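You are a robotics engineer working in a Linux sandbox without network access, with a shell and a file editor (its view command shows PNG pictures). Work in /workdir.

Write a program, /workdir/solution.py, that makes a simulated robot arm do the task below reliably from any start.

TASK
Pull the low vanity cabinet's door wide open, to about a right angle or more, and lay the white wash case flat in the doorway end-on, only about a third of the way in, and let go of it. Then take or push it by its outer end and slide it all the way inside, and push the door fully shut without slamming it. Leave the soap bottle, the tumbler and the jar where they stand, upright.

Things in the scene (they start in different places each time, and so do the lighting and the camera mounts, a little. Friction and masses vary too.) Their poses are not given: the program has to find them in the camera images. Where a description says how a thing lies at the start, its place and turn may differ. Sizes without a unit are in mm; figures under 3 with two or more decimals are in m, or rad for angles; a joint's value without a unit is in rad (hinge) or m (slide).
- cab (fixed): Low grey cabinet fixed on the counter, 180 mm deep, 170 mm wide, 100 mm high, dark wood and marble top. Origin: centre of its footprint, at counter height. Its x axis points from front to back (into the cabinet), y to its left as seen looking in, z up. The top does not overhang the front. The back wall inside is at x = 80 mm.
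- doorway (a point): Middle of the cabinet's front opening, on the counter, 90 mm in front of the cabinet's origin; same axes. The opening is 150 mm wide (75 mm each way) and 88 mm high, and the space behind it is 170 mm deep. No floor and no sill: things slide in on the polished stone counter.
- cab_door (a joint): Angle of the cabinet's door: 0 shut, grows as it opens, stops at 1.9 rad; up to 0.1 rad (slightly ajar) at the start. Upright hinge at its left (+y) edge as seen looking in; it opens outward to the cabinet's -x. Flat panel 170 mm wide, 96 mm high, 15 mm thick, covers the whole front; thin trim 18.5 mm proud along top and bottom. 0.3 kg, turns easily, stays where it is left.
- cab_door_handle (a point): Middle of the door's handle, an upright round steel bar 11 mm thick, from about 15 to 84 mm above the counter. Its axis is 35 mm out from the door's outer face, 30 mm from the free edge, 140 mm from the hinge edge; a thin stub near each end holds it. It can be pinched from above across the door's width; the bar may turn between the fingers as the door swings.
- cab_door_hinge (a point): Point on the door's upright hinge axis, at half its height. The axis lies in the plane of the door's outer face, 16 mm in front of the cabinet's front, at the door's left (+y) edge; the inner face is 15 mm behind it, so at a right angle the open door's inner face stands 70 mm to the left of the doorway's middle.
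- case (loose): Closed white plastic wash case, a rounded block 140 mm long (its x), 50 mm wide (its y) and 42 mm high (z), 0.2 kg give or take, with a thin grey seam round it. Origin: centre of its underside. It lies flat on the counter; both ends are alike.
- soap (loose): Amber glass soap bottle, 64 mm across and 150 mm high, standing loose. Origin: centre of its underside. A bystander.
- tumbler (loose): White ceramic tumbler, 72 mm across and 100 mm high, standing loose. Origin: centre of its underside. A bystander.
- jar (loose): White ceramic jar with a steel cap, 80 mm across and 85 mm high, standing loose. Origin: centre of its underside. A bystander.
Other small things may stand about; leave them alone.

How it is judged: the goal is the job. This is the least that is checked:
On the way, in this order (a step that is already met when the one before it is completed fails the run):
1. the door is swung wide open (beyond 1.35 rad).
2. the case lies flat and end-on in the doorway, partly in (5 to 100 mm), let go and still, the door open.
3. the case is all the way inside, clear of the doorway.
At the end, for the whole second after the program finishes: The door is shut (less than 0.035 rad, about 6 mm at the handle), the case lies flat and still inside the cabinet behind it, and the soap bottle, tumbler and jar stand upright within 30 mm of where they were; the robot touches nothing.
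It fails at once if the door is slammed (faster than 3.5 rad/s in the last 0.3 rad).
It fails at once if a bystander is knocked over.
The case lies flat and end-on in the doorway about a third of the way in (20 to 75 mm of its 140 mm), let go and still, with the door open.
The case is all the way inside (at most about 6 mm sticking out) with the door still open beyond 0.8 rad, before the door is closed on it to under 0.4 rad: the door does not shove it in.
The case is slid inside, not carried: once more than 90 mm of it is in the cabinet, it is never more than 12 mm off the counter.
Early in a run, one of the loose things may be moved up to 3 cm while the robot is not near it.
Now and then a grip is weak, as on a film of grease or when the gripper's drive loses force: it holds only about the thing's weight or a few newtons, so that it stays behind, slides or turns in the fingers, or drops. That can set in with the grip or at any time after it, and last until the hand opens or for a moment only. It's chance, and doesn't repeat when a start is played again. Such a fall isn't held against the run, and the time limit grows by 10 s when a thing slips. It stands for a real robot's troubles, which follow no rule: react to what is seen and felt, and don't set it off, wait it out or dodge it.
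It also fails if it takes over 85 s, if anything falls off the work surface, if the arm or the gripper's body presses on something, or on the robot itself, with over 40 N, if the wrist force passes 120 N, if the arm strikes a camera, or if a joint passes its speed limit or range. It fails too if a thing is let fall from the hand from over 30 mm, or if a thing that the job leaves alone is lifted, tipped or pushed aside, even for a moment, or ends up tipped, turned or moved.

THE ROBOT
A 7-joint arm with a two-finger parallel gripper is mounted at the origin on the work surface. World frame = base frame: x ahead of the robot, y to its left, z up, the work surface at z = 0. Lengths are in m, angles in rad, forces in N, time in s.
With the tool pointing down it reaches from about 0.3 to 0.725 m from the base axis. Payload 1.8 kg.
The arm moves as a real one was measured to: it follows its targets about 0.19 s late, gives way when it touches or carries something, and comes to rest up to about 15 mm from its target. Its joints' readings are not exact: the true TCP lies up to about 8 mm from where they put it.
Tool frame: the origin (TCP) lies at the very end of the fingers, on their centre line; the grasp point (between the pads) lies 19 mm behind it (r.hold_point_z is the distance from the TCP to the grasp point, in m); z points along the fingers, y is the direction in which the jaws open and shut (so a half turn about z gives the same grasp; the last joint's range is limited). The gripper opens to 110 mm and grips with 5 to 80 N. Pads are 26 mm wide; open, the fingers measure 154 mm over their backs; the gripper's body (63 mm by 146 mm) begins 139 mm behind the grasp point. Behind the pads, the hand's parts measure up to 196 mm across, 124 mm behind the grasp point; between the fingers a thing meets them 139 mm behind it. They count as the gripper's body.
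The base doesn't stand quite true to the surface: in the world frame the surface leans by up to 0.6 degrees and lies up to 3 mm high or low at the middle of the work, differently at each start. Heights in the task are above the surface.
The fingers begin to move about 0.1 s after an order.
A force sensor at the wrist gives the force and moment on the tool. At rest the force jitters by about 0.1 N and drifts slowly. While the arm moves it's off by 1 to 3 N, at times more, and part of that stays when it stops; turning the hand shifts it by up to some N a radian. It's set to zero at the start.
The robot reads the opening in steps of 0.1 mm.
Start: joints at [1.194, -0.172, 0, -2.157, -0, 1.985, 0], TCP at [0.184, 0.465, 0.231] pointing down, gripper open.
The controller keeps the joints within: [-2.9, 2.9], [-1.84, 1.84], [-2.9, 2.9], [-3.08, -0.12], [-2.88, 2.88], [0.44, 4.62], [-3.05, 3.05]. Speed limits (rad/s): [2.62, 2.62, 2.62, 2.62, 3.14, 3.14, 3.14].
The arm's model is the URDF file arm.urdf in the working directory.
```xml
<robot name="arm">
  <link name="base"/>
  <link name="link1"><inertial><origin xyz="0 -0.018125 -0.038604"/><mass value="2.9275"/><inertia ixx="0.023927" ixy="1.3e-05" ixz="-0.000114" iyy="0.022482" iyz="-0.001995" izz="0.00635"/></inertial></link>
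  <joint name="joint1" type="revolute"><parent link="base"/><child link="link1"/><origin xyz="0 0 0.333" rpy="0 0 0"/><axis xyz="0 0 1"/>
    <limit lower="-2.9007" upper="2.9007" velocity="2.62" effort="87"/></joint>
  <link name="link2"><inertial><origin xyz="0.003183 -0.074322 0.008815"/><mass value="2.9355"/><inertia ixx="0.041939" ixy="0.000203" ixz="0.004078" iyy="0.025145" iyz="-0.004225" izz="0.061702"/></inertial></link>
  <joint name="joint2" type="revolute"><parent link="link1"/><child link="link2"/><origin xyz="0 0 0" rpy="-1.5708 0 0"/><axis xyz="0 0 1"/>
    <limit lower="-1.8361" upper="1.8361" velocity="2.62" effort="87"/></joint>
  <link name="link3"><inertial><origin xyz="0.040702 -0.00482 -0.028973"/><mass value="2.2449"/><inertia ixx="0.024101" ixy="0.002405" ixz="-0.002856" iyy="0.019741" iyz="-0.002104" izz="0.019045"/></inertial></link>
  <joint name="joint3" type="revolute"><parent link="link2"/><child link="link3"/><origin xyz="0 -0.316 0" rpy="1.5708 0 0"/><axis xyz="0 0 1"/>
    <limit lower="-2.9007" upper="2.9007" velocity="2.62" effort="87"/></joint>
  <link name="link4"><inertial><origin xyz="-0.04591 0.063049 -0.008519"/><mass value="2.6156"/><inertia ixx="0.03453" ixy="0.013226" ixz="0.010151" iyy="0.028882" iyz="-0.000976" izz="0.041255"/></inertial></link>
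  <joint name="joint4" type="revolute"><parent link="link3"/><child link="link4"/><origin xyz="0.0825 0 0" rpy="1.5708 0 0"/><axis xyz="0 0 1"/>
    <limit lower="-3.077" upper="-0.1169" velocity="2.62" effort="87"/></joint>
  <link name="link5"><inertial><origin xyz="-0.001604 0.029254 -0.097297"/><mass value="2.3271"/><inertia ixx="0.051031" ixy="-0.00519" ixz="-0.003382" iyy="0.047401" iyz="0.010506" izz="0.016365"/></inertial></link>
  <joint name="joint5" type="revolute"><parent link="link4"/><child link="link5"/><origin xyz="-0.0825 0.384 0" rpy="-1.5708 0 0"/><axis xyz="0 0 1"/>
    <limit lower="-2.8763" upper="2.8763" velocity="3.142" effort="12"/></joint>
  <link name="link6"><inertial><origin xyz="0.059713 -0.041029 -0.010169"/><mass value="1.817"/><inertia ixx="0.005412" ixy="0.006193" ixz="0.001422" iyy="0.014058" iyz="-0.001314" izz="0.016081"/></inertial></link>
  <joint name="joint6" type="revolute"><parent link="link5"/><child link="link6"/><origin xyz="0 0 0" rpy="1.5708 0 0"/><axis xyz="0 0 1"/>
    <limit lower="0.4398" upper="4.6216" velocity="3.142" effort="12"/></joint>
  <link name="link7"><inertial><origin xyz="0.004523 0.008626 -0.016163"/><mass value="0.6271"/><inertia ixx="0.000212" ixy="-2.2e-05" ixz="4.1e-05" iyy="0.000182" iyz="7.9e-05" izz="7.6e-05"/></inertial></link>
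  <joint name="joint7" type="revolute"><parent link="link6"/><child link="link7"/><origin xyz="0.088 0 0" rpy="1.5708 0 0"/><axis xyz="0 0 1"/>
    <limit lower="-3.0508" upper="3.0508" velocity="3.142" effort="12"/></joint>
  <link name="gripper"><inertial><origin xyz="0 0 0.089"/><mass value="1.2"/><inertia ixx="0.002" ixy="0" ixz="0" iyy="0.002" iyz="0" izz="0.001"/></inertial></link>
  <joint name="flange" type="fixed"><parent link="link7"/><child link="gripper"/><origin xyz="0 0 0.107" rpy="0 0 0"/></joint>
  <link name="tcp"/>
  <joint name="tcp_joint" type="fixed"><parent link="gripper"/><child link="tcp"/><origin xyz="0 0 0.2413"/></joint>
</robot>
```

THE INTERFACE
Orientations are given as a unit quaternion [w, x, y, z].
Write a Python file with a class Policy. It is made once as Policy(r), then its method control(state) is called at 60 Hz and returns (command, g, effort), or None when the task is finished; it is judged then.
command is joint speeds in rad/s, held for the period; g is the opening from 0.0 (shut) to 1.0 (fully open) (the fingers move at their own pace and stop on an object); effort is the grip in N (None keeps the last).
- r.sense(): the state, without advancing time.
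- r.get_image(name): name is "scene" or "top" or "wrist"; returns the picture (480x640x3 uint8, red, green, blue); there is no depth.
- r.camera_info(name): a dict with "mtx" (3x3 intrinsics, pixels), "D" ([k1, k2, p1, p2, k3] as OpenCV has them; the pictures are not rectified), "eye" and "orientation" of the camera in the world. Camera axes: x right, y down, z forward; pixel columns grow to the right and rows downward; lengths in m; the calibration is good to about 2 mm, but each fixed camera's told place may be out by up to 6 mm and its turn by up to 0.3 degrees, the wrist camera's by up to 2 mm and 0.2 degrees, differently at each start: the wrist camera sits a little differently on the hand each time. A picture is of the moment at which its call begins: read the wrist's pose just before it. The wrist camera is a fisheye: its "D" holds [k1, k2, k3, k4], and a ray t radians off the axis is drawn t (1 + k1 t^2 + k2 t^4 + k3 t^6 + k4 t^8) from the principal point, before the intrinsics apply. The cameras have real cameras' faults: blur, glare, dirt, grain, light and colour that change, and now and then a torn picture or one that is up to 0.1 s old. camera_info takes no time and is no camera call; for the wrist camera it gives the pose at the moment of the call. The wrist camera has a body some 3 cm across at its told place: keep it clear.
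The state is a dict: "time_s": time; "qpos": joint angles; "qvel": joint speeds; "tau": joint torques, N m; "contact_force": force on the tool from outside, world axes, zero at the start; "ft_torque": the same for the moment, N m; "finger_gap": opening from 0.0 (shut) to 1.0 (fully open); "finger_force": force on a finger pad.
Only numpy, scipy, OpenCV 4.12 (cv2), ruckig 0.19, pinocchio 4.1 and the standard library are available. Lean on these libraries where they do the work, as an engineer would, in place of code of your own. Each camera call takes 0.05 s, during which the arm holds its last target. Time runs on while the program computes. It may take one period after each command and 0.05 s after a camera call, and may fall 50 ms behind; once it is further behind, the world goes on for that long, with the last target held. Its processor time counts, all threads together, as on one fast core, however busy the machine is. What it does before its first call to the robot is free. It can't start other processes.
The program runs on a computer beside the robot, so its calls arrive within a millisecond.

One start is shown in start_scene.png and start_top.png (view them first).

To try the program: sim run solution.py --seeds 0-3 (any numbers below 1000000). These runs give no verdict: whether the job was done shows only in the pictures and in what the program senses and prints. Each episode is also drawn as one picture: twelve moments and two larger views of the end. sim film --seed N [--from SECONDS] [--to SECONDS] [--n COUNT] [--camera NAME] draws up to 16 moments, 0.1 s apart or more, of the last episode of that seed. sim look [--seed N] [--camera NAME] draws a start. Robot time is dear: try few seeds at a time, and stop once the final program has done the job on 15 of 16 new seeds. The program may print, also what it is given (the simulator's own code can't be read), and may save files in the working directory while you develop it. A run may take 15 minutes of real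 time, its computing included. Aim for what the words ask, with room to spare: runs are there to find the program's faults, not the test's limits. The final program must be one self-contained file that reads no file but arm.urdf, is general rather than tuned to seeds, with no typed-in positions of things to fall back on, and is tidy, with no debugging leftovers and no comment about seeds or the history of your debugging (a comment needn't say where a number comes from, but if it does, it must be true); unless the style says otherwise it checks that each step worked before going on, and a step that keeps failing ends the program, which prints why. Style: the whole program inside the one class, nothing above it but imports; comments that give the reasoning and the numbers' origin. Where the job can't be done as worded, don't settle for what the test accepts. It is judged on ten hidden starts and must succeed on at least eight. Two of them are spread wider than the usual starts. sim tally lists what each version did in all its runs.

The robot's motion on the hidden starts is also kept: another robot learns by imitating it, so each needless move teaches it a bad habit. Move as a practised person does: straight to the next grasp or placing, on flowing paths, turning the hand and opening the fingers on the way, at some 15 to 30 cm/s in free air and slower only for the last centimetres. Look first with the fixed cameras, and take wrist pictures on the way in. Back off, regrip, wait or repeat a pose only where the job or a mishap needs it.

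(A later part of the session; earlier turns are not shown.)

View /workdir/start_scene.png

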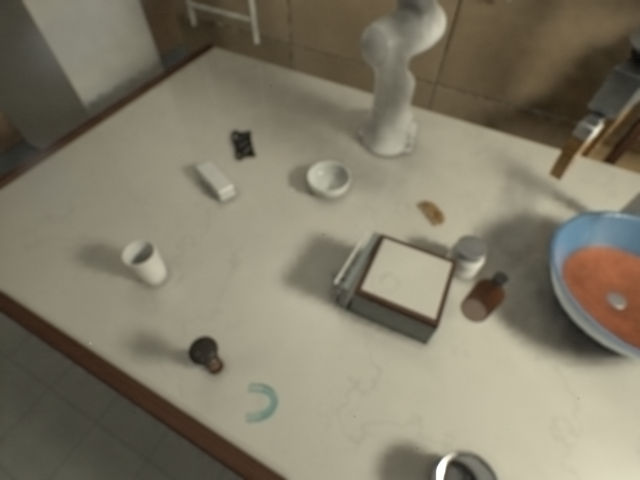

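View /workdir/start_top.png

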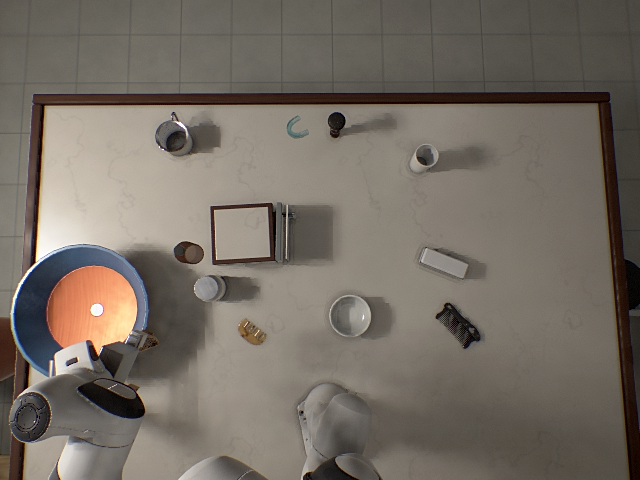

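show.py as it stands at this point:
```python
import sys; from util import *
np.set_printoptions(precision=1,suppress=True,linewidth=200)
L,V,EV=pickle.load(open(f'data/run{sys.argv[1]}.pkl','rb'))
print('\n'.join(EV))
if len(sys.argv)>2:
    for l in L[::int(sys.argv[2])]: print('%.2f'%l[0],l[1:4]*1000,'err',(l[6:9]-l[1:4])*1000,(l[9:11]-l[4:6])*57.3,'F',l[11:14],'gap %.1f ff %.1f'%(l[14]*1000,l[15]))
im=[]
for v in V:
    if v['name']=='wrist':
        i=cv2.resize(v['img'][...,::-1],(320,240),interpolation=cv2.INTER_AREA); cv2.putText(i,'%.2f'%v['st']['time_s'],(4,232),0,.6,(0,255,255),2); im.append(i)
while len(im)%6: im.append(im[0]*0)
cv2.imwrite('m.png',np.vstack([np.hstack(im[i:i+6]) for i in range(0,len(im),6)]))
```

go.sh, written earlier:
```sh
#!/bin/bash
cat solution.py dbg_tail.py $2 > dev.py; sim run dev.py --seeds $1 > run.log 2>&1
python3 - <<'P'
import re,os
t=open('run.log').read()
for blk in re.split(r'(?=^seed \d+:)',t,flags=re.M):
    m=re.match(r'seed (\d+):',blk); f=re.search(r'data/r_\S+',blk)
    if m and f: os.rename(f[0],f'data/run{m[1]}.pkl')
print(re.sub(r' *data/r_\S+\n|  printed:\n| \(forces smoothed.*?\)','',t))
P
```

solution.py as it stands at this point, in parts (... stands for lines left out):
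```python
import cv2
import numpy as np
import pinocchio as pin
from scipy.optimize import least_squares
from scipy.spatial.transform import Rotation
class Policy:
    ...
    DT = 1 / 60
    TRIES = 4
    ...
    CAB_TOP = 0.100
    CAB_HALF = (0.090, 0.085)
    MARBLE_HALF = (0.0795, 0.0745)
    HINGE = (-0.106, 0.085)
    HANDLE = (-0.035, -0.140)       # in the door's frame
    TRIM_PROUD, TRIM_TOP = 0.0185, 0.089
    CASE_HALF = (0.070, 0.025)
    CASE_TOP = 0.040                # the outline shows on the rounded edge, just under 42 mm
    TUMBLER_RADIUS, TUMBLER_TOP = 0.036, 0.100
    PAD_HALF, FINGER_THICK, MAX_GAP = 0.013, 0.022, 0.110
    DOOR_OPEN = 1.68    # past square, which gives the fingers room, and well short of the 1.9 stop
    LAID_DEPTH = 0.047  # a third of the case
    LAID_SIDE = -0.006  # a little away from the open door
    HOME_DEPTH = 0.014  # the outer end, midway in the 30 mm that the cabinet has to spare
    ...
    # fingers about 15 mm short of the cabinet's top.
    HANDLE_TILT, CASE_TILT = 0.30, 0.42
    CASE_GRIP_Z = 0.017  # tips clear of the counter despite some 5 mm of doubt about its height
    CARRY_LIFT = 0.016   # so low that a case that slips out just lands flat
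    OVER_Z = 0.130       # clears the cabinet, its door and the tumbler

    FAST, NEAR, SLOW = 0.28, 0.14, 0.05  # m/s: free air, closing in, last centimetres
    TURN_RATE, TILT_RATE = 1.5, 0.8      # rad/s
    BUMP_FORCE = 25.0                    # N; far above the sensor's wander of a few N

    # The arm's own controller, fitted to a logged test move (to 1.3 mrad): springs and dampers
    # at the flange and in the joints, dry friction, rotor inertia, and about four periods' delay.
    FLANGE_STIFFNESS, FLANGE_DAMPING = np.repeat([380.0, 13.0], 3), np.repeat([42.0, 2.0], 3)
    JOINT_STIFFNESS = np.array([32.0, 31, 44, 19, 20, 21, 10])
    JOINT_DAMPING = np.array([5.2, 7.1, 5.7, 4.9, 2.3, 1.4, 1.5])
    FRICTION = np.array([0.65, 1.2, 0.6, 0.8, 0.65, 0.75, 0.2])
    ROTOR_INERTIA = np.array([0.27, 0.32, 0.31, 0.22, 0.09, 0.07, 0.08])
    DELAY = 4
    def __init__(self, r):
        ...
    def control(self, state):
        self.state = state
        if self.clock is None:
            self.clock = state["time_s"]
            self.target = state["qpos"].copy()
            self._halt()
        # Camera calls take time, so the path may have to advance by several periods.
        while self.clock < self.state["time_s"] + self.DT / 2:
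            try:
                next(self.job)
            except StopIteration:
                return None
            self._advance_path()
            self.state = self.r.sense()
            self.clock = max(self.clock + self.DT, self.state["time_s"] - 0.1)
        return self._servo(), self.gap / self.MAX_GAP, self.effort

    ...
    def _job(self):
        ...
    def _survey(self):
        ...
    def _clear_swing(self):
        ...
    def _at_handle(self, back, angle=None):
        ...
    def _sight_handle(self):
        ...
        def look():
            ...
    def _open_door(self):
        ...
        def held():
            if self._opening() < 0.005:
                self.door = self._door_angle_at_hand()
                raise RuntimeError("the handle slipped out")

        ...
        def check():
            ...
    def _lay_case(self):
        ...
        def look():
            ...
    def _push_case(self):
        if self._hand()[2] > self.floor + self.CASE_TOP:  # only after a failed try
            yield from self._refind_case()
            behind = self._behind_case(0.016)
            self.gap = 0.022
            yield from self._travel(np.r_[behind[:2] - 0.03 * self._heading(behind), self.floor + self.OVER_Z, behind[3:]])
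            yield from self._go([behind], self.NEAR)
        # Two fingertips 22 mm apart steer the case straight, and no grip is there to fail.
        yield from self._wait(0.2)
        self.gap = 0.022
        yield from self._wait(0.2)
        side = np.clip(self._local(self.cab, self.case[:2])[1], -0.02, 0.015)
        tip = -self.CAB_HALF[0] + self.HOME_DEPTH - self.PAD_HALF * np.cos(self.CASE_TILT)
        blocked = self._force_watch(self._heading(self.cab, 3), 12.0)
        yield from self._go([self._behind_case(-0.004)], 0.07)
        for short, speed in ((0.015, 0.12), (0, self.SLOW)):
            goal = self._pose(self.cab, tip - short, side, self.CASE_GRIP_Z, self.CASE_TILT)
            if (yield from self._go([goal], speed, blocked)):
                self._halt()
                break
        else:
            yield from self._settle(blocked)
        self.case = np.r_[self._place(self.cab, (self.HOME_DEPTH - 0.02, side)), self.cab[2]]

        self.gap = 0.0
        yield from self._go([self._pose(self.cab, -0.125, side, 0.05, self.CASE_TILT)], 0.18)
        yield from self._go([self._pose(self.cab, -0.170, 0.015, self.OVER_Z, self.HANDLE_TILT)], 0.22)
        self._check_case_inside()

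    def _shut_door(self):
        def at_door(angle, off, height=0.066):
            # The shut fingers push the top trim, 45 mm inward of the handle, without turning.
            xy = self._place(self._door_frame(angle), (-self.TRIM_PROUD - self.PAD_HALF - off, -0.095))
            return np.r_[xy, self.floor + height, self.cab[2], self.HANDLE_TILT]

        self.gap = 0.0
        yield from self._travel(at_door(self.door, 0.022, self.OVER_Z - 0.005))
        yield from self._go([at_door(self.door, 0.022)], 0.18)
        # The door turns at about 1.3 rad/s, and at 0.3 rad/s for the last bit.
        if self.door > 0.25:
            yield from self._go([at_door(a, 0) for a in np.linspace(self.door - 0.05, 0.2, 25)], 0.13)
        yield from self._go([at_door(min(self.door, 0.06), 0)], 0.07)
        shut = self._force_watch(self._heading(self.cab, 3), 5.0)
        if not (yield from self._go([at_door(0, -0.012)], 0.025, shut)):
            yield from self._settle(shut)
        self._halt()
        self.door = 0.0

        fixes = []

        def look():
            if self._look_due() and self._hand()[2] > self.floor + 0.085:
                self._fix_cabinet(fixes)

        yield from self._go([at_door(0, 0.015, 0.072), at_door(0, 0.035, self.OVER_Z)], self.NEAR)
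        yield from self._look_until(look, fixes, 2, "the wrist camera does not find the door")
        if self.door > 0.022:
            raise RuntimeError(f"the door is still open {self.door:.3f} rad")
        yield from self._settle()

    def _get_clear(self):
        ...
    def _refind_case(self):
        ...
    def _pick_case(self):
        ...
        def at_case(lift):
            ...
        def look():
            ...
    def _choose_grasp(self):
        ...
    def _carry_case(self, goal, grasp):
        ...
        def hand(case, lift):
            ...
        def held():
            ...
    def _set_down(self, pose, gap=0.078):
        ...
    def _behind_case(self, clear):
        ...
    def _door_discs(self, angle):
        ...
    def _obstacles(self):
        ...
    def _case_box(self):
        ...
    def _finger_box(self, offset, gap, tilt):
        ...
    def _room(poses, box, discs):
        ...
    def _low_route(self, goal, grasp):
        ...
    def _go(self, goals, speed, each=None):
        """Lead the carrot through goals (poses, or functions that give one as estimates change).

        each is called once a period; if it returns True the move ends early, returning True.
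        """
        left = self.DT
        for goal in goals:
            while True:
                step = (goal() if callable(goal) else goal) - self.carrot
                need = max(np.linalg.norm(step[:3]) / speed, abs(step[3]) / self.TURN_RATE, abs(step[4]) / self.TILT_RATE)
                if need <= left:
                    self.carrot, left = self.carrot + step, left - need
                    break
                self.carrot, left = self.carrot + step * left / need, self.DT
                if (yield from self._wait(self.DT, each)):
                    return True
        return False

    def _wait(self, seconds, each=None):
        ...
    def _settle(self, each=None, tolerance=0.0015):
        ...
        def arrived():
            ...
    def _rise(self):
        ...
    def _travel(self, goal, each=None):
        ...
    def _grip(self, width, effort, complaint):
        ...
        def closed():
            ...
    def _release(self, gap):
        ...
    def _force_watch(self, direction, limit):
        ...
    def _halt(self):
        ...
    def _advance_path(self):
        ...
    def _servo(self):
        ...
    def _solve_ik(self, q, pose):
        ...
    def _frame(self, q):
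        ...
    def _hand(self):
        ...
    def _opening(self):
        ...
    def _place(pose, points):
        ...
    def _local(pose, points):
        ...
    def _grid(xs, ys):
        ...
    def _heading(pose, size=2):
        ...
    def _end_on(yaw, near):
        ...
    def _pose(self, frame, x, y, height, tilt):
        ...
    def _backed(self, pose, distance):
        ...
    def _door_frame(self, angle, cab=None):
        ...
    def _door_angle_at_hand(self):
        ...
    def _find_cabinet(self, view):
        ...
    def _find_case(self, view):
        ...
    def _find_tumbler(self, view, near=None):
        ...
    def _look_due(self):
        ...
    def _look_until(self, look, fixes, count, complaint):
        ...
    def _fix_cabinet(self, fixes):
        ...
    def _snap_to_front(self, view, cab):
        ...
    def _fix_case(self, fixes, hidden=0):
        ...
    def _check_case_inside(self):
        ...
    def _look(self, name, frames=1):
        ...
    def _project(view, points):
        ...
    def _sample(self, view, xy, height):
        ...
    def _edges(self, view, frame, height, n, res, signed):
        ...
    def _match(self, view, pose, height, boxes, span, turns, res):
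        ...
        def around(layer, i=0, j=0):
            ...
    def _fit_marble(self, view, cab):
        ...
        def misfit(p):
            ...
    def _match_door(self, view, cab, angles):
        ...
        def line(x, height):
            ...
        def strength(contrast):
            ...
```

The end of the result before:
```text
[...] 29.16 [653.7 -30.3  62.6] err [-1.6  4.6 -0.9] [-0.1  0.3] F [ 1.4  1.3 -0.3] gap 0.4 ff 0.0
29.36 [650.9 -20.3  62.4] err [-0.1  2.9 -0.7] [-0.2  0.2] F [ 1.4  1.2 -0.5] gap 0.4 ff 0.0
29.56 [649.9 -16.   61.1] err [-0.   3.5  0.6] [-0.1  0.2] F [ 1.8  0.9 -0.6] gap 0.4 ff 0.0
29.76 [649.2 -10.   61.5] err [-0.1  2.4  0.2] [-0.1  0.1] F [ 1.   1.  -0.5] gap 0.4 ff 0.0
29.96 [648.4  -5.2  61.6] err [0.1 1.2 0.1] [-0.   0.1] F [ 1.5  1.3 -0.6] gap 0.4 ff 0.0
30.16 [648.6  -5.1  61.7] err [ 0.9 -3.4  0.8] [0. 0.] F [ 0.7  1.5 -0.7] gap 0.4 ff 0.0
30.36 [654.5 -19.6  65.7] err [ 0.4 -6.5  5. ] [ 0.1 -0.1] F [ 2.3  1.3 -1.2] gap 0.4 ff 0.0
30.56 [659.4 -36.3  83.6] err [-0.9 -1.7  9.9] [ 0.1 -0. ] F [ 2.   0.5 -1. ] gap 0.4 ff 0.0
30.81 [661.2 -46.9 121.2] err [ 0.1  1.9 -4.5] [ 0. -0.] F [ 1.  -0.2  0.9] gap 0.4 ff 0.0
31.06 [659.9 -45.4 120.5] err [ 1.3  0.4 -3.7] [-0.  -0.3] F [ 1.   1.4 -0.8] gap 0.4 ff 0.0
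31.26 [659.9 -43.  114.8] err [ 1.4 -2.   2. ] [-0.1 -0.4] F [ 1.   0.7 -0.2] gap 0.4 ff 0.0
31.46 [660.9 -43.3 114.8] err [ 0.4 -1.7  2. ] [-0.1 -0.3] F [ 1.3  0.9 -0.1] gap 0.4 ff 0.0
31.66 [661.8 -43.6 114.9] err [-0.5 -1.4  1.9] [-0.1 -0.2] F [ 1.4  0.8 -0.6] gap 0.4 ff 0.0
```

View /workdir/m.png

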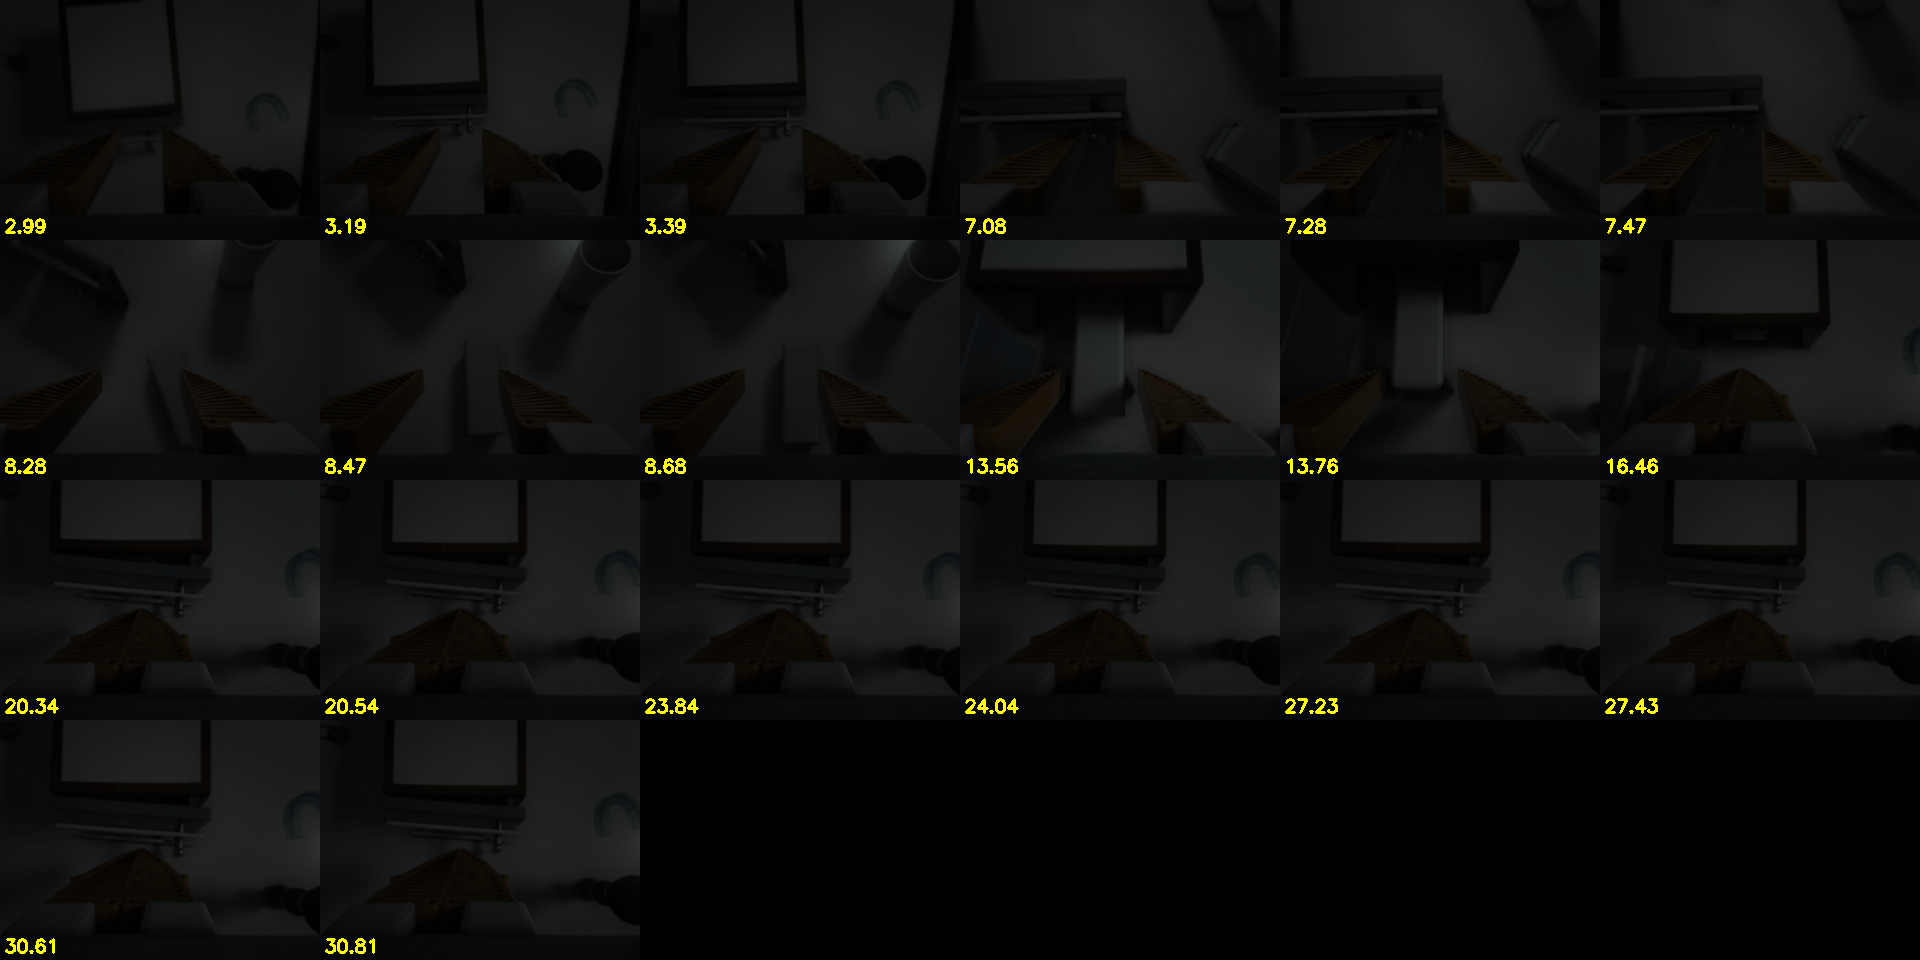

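```bash
cd /workdir; cat > ed.py <<'E'
s=open('solution.py').read()
def rep(a,b):
    global s
    assert s.count(a)>=1,a
    s=s.replace(a,b)
def between(a,b,new):
    global s
    i=s.index(a); j=s.index(b,i); s=s[:i]+new+s[j:]
def save(): open('solution.py','w').write(s)
E
python3 - <<'E'
from ed import *
rep("""            self.clock = max(self.clock + self.DT, self.state["time_s"] - 0.1)
""","""            self.clock += self.DT
            if self.state["time_s"] - self.clock > 0.15:  # a long pause is not made up for
                self.clock = self.state["time_s"]
""")
rep("""                need = max(np.linalg.norm(step[:3]) / speed, abs(step[3]) / self.TURN_RATE, abs(step[4]) / self.TILT_RATE)
""","""                # Joint 7 makes the turn of the hand and also undoes the turn of the base.
                x, y = self.carrot[:2]
                turn = step[3] - (x * step[1] - y * step[0]) / (x * x + y * y)
                need = max(np.linalg.norm(step[:3]) / speed, abs(turn) / self.TURN_RATE, abs(step[4]) / self.TILT_RATE)
""")
rep("1.5, 0.8      # rad/s","1.7, 0.8      # rad/s; joint 7 was seen to top out at 2.07")
between("        def at_door(","        self._halt()\n        self.door = 0.0",'''        def at_door(angle, off, height=0.066):
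            # The shut fingers push 45 mm inward of the handle, and need not turn with the door.
            xy = self._place(self._door_frame(angle), (-self.PAD_HALF - off, -0.095))
            return np.r_[xy, self.floor + height, self.cab[2], self.HANDLE_TILT]

        clear = self.TRIM_PROUD + 0.015
        self.gap = 0.0
        yield from self._travel(at_door(self.door, clear, self.OVER_Z - 0.005))
        yield from self._go([at_door(self.door, clear)], 0.18)
        # The door turns at about 1.4 rad/s, then at 0.7, and meets the cabinet at 0.3.
        if self.door > 0.35:
            yield from self._go([at_door(a, 0.005) for a in np.linspace(self.door - 0.1, 0.3, 25)], 0.135)
        shut = self._force_watch(self._heading(self.cab, 3), 5.0)
        for goal, speed in ((at_door(0, 0.008), 0.065), (at_door(0, -0.014), 0.028)):
            if (yield from self._go([goal], speed, shut)):
                break
        else:
            yield from self._settle(shut)
''')
rep("[at_door(0, 0.015, 0.072), at_door(0, 0.035, self.OVER_Z)]","[at_door(0, clear, 0.075), at_door(0, clear + 0.012, self.OVER_Z)]")
rep("self._opening() < 0.005","self._opening() < 0.004")
save()
E
./go.sh 0-0;  ./go.sh 22-22; python3 show.py 0; cp m.png m0.png; python3 show.py 22
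```

View /workdir/m0.png

```text
seed 0: ran (25.47 s, 0.3 s of it while the program computed)
  peaks: {'wrist_N': 14.4, 'joint_speed': 0.83}
    20.7 s, shutting the door: the door is still open 0.025 rad
    Done: the case is inside and the door is shut.
seed 0 drawn, picture: /workdir/pics/film_28_0.png
1 run

seed 22: ran (21.24 s, 0.38 s of it while the program computed)
  peaks: {'wrist_N': 33.0, 'joint_speed': 0.59}
    Traceback (most recent call last):
      File "/workdir/dev.py", line 113, in _job
        yield from step()
      File "/workdir/dev.py", line 200, in _lay_case
        grasp = yield from self._pick_case()
                ^^^^^^^^^^^^^^^^^^^^^^^^^^^^
      File "/workdir/dev.py", line 941, in g
        return (yield from f(s,*a,**k))
                ^^^^^^^^^^^^^^^^^^^^^^
      File "/workdir/dev.py", line 328, in _pick_case
        yield from self._go([lambda: at_case(0.05)], self.NEAR, look)
      File "/workdir/dev.py", line 464, in _go
        if (yield from self._wait(self.DT, each)):
            ^^^^^^^^^^^^^^^^^^^^^^^^^^^^^^^^^^^^
      File "/workdir/dev.py", line 473, in _wait
        raise RuntimeError(f"the hand met {force:.0f} N")
    RuntimeError: the hand met 25 N
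    
    During handling of the above exception, another exception occurred:
    
    Traceback (most recent call last):
      File "/workdir/dev.py", line 918, in control
        try: out=_P.control(s,st)
                 ~~~~~~~~~~^^^^^^
      File "/workdir/dev.py", line 91, in control
        next(self.job)
        ~~~~^^^^^^^^^^
      File "/workdir/dev.py", line 117, in _job
        yield from self._get_clear()
      File "/workdir/dev.py", line 941, in g
        return (yield from f(s,*a,**k))
                ^^^^^^^^^^^^^^^^^^^^^^
      File "/workdir/dev.py", line 291, in _get_clear
        yield from self._rise()
      File "/workdir/dev.py", line 491, in _rise
        yield from self._go([top], 0.2)
      File "/workdir/dev.py", line 464, in _go
        if (yield from self._wait(self.DT, each)):
            ^^^^^^^^^^^^^^^^^^^^^^^^^^^^^^^^^^^^
      File "/workdir/dev.py", line 473, in _wait
        raise RuntimeError(f"the hand met {force:.0f} N")
    RuntimeError: the hand met 52 N
    6.9 s, clearing the door's swing: the hand met 40 N
    11.8 s, clearing the door's swing: the case is not where it was seen
    19.9 s, laying the case in the doorway: the hand met 25 N
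seed 22 drawn, picture: /workdir/pics/film_29_22.png
1 run

0.02 tumbler [ 0.7158 -0.2135] cab [0.674  0.1934 1.4008] 0.07 case [ 0.5243 -0.185  -1.32  ]
0.02 >> _open_door
3.05 cab [6.6910e-01 1.8640e-01 1.4294e+00 9.0000e-04 8.5000e-02] z 0.1752 sc 2.0357
3.25 cab [ 0.6659  0.1879  1.4375 -0.0027  0.1   ] z 0.1651 sc 2.4121
3.45 cab [ 0.666   0.1876  1.4374 -0.0028  0.095 ] z 0.151 sc 2.4552
4.45 >> _grip
6.78 >> _release
7.00 cab [ 0.666   0.1876  1.4374 -0.0027  1.67  ] z 0.0489 sc 1.1114
7.20 cab [ 0.666   0.1876  1.4374 -0.0027  1.67  ] z 0.0488 sc 1.1313
7.40 cab [ 0.666   0.1876  1.4374 -0.0027  1.665 ] z 0.0764 sc 1.546
7.40 >> _pick_case
7.45 tumbler [ 0.7078 -0.2193] cab [0.666  0.1876 1.4374] 1.67 case [ 0.5162 -0.1908 -1.32  ]
9.08 case [ 0.5299 -0.2079  1.8416] [-0.4101  0.0823] z 0.1306 sc 0.4621
9.28 case [ 0.5251 -0.2093  1.8416] [-0.4111  0.0846] z 0.1195 sc 0.7588
9.48 case [ 0.5273 -0.2117  1.8416] [-0.4118  0.0846] z 0.1075 sc 0.6466
10.17 >> _grip
10.68 >> _carry_case
10.68 route [0.    0.078 0.42 ] 0.0305
12.53 >> _set_down
13.00 >> _release
13.67 case [0.6565 0.0719 1.4374] [-0.116 -0.006] z 0.0144 sc 0.5409
13.87 case [0.6542 0.0621 1.4374] [-0.121  -0.0055] z 0.0145 sc 0.7253
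13.92 >> _push_case
16.55 >> _shut_door
20.50 cab [0.667  0.1893 1.4418 0.0015 0.025 ] z 0.0922 sc 2.4109
20.70 cab [6.6720e-01 1.8900e-01 1.4406e+00 4.0000e-04 2.5000e-02] z 0.1184 sc 2.4158
20.70 >> _get_clear
21.65 >> _shut_door
23.85 cab [6.6710e-01 1.8930e-01 1.4416e+00 1.3000e-03 2.0000e-02] z 0.0956 sc 2.3652
24.05 cab [6.6750e-01 1.8880e-01 1.4389e+00 3.0000e-04 2.0000e-02] z 0.1218 sc 2.4517
0.02 tumbler [ 0.7125 -0.2845] cab [0.585  0.0547 1.6908] 0.05 case [ 0.5324 -0.1923  0.79  ]
3.20 cab [ 0.5857  0.0499  1.718  -0.0079  0.06  ] z 0.1757 sc 1.5152
3.40 cab [ 0.583   0.0511  1.721  -0.0094  0.065 ] z 0.1664 sc 2.6841
3.60 cab [ 0.5831  0.0508  1.7209 -0.0094  0.065 ] z 0.152 sc 2.8243
3.78 >> _pick_case
3.78 tumbler [ 0.7106 -0.2884] cab [0.5831 0.0508 1.7209] 0.065 case [ 0.5304 -0.1962  0.79  ]
4.40 case [ 0.561  -0.2115  0.84  ] [-0.2561  0.061 ] z 0.1367 sc 0.6225
4.60 case [ 0.5602 -0.2094  0.84  ] [-0.255   0.0613] z 0.1112 sc 0.6172
4.80 case [ 0.5564 -0.2091  0.81  ] [-0.2539  0.0615] z 0.1053 sc 0.752
5.52 >> _grip
6.03 >> _carry_case
6.03 route [0.    0.078 0.42 ] 0.0581
6.80 >> _set_down
6.92 >> _release
6.93 >> _get_clear
9.10 cab [ 0.5834  0.0528  1.7244 -0.0084  0.065 ] z 0.156 sc 2.5236
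9.30 cab [ 0.5836  0.051   1.7204 -0.01    0.065 ] z 0.1565 sc 2.6351
9.50 cab [ 0.5832  0.0517  1.723  -0.0094  0.07  ] z 0.1383 sc 2.7005
9.57 >> _pick_case
9.57 tumbler [ 0.7106 -0.2884] cab [0.5834 0.0517 1.723 ] 0.065 case [ 0.5725 -0.2864  1.411 ]
10.30 case None [-0.3325  0.062 ] z 0.119 sc 0.1702
10.50 case None [-0.3325  0.062 ] z 0.1203 sc 0.1514
10.70 case None [-0.3325  0.062 ] z 0.1202 sc 0.1632
10.90 case None [-0.3325  0.062 ] z 0.1199 sc 0.1652
11.10 case None [-0.3325  0.062 ] z 0.12 sc 0.1584
11.30 case None [-0.3325  0.062 ] z 0.12 sc 0.1573
11.50 case None [-0.3325  0.062 ] z 0.1201 sc 0.1573
11.70 case None [-0.3325  0.062 ] z 0.1204 sc 0.165
11.77 >> _get_clear
13.23 tumbler [ 0.7145 -0.2883] cab [0.5834 0.0517 1.723 ] 0.065 case [ 0.7471 -0.3816 -0.1   ]
13.23 >> _open_door
14.22 cab [ 0.5863  0.0494  1.7164 -0.0084  0.05  ] z 0.1724 sc 2.1378
14.43 cab [ 0.5836  0.0516  1.7214 -0.0098  0.065 ] z 0.1562 sc 2.6693
14.62 cab [ 0.5836  0.0512  1.7209 -0.0099  0.07  ] z 0.1409 sc 2.7229
15.61 >> _grip
17.96 >> _release
18.19 cab [ 0.5836  0.0512  1.7209 -0.0098  1.65  ] z 0.0419 sc 1.7779
18.39 cab [ 0.5836  0.0512  1.7209 -0.0098  1.65  ] z 0.0404 sc 1.9332
18.59 cab [ 0.5836  0.0512  1.7209 -0.0098  1.655 ] z 0.0646 sc 2.0708
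18.59 >> _pick_case
18.64 tumbler [ 0.7145 -0.2883] cab [0.5836 0.0512 1.7209] 1.65 case [ 0.7471 -0.3816 -0.1   ]
19.84 case [ 0.7565 -0.3885 -0.1   ] [-0.4607 -0.1052] z 0.1075 sc 0.4843
19.93 >> _get_clear
```

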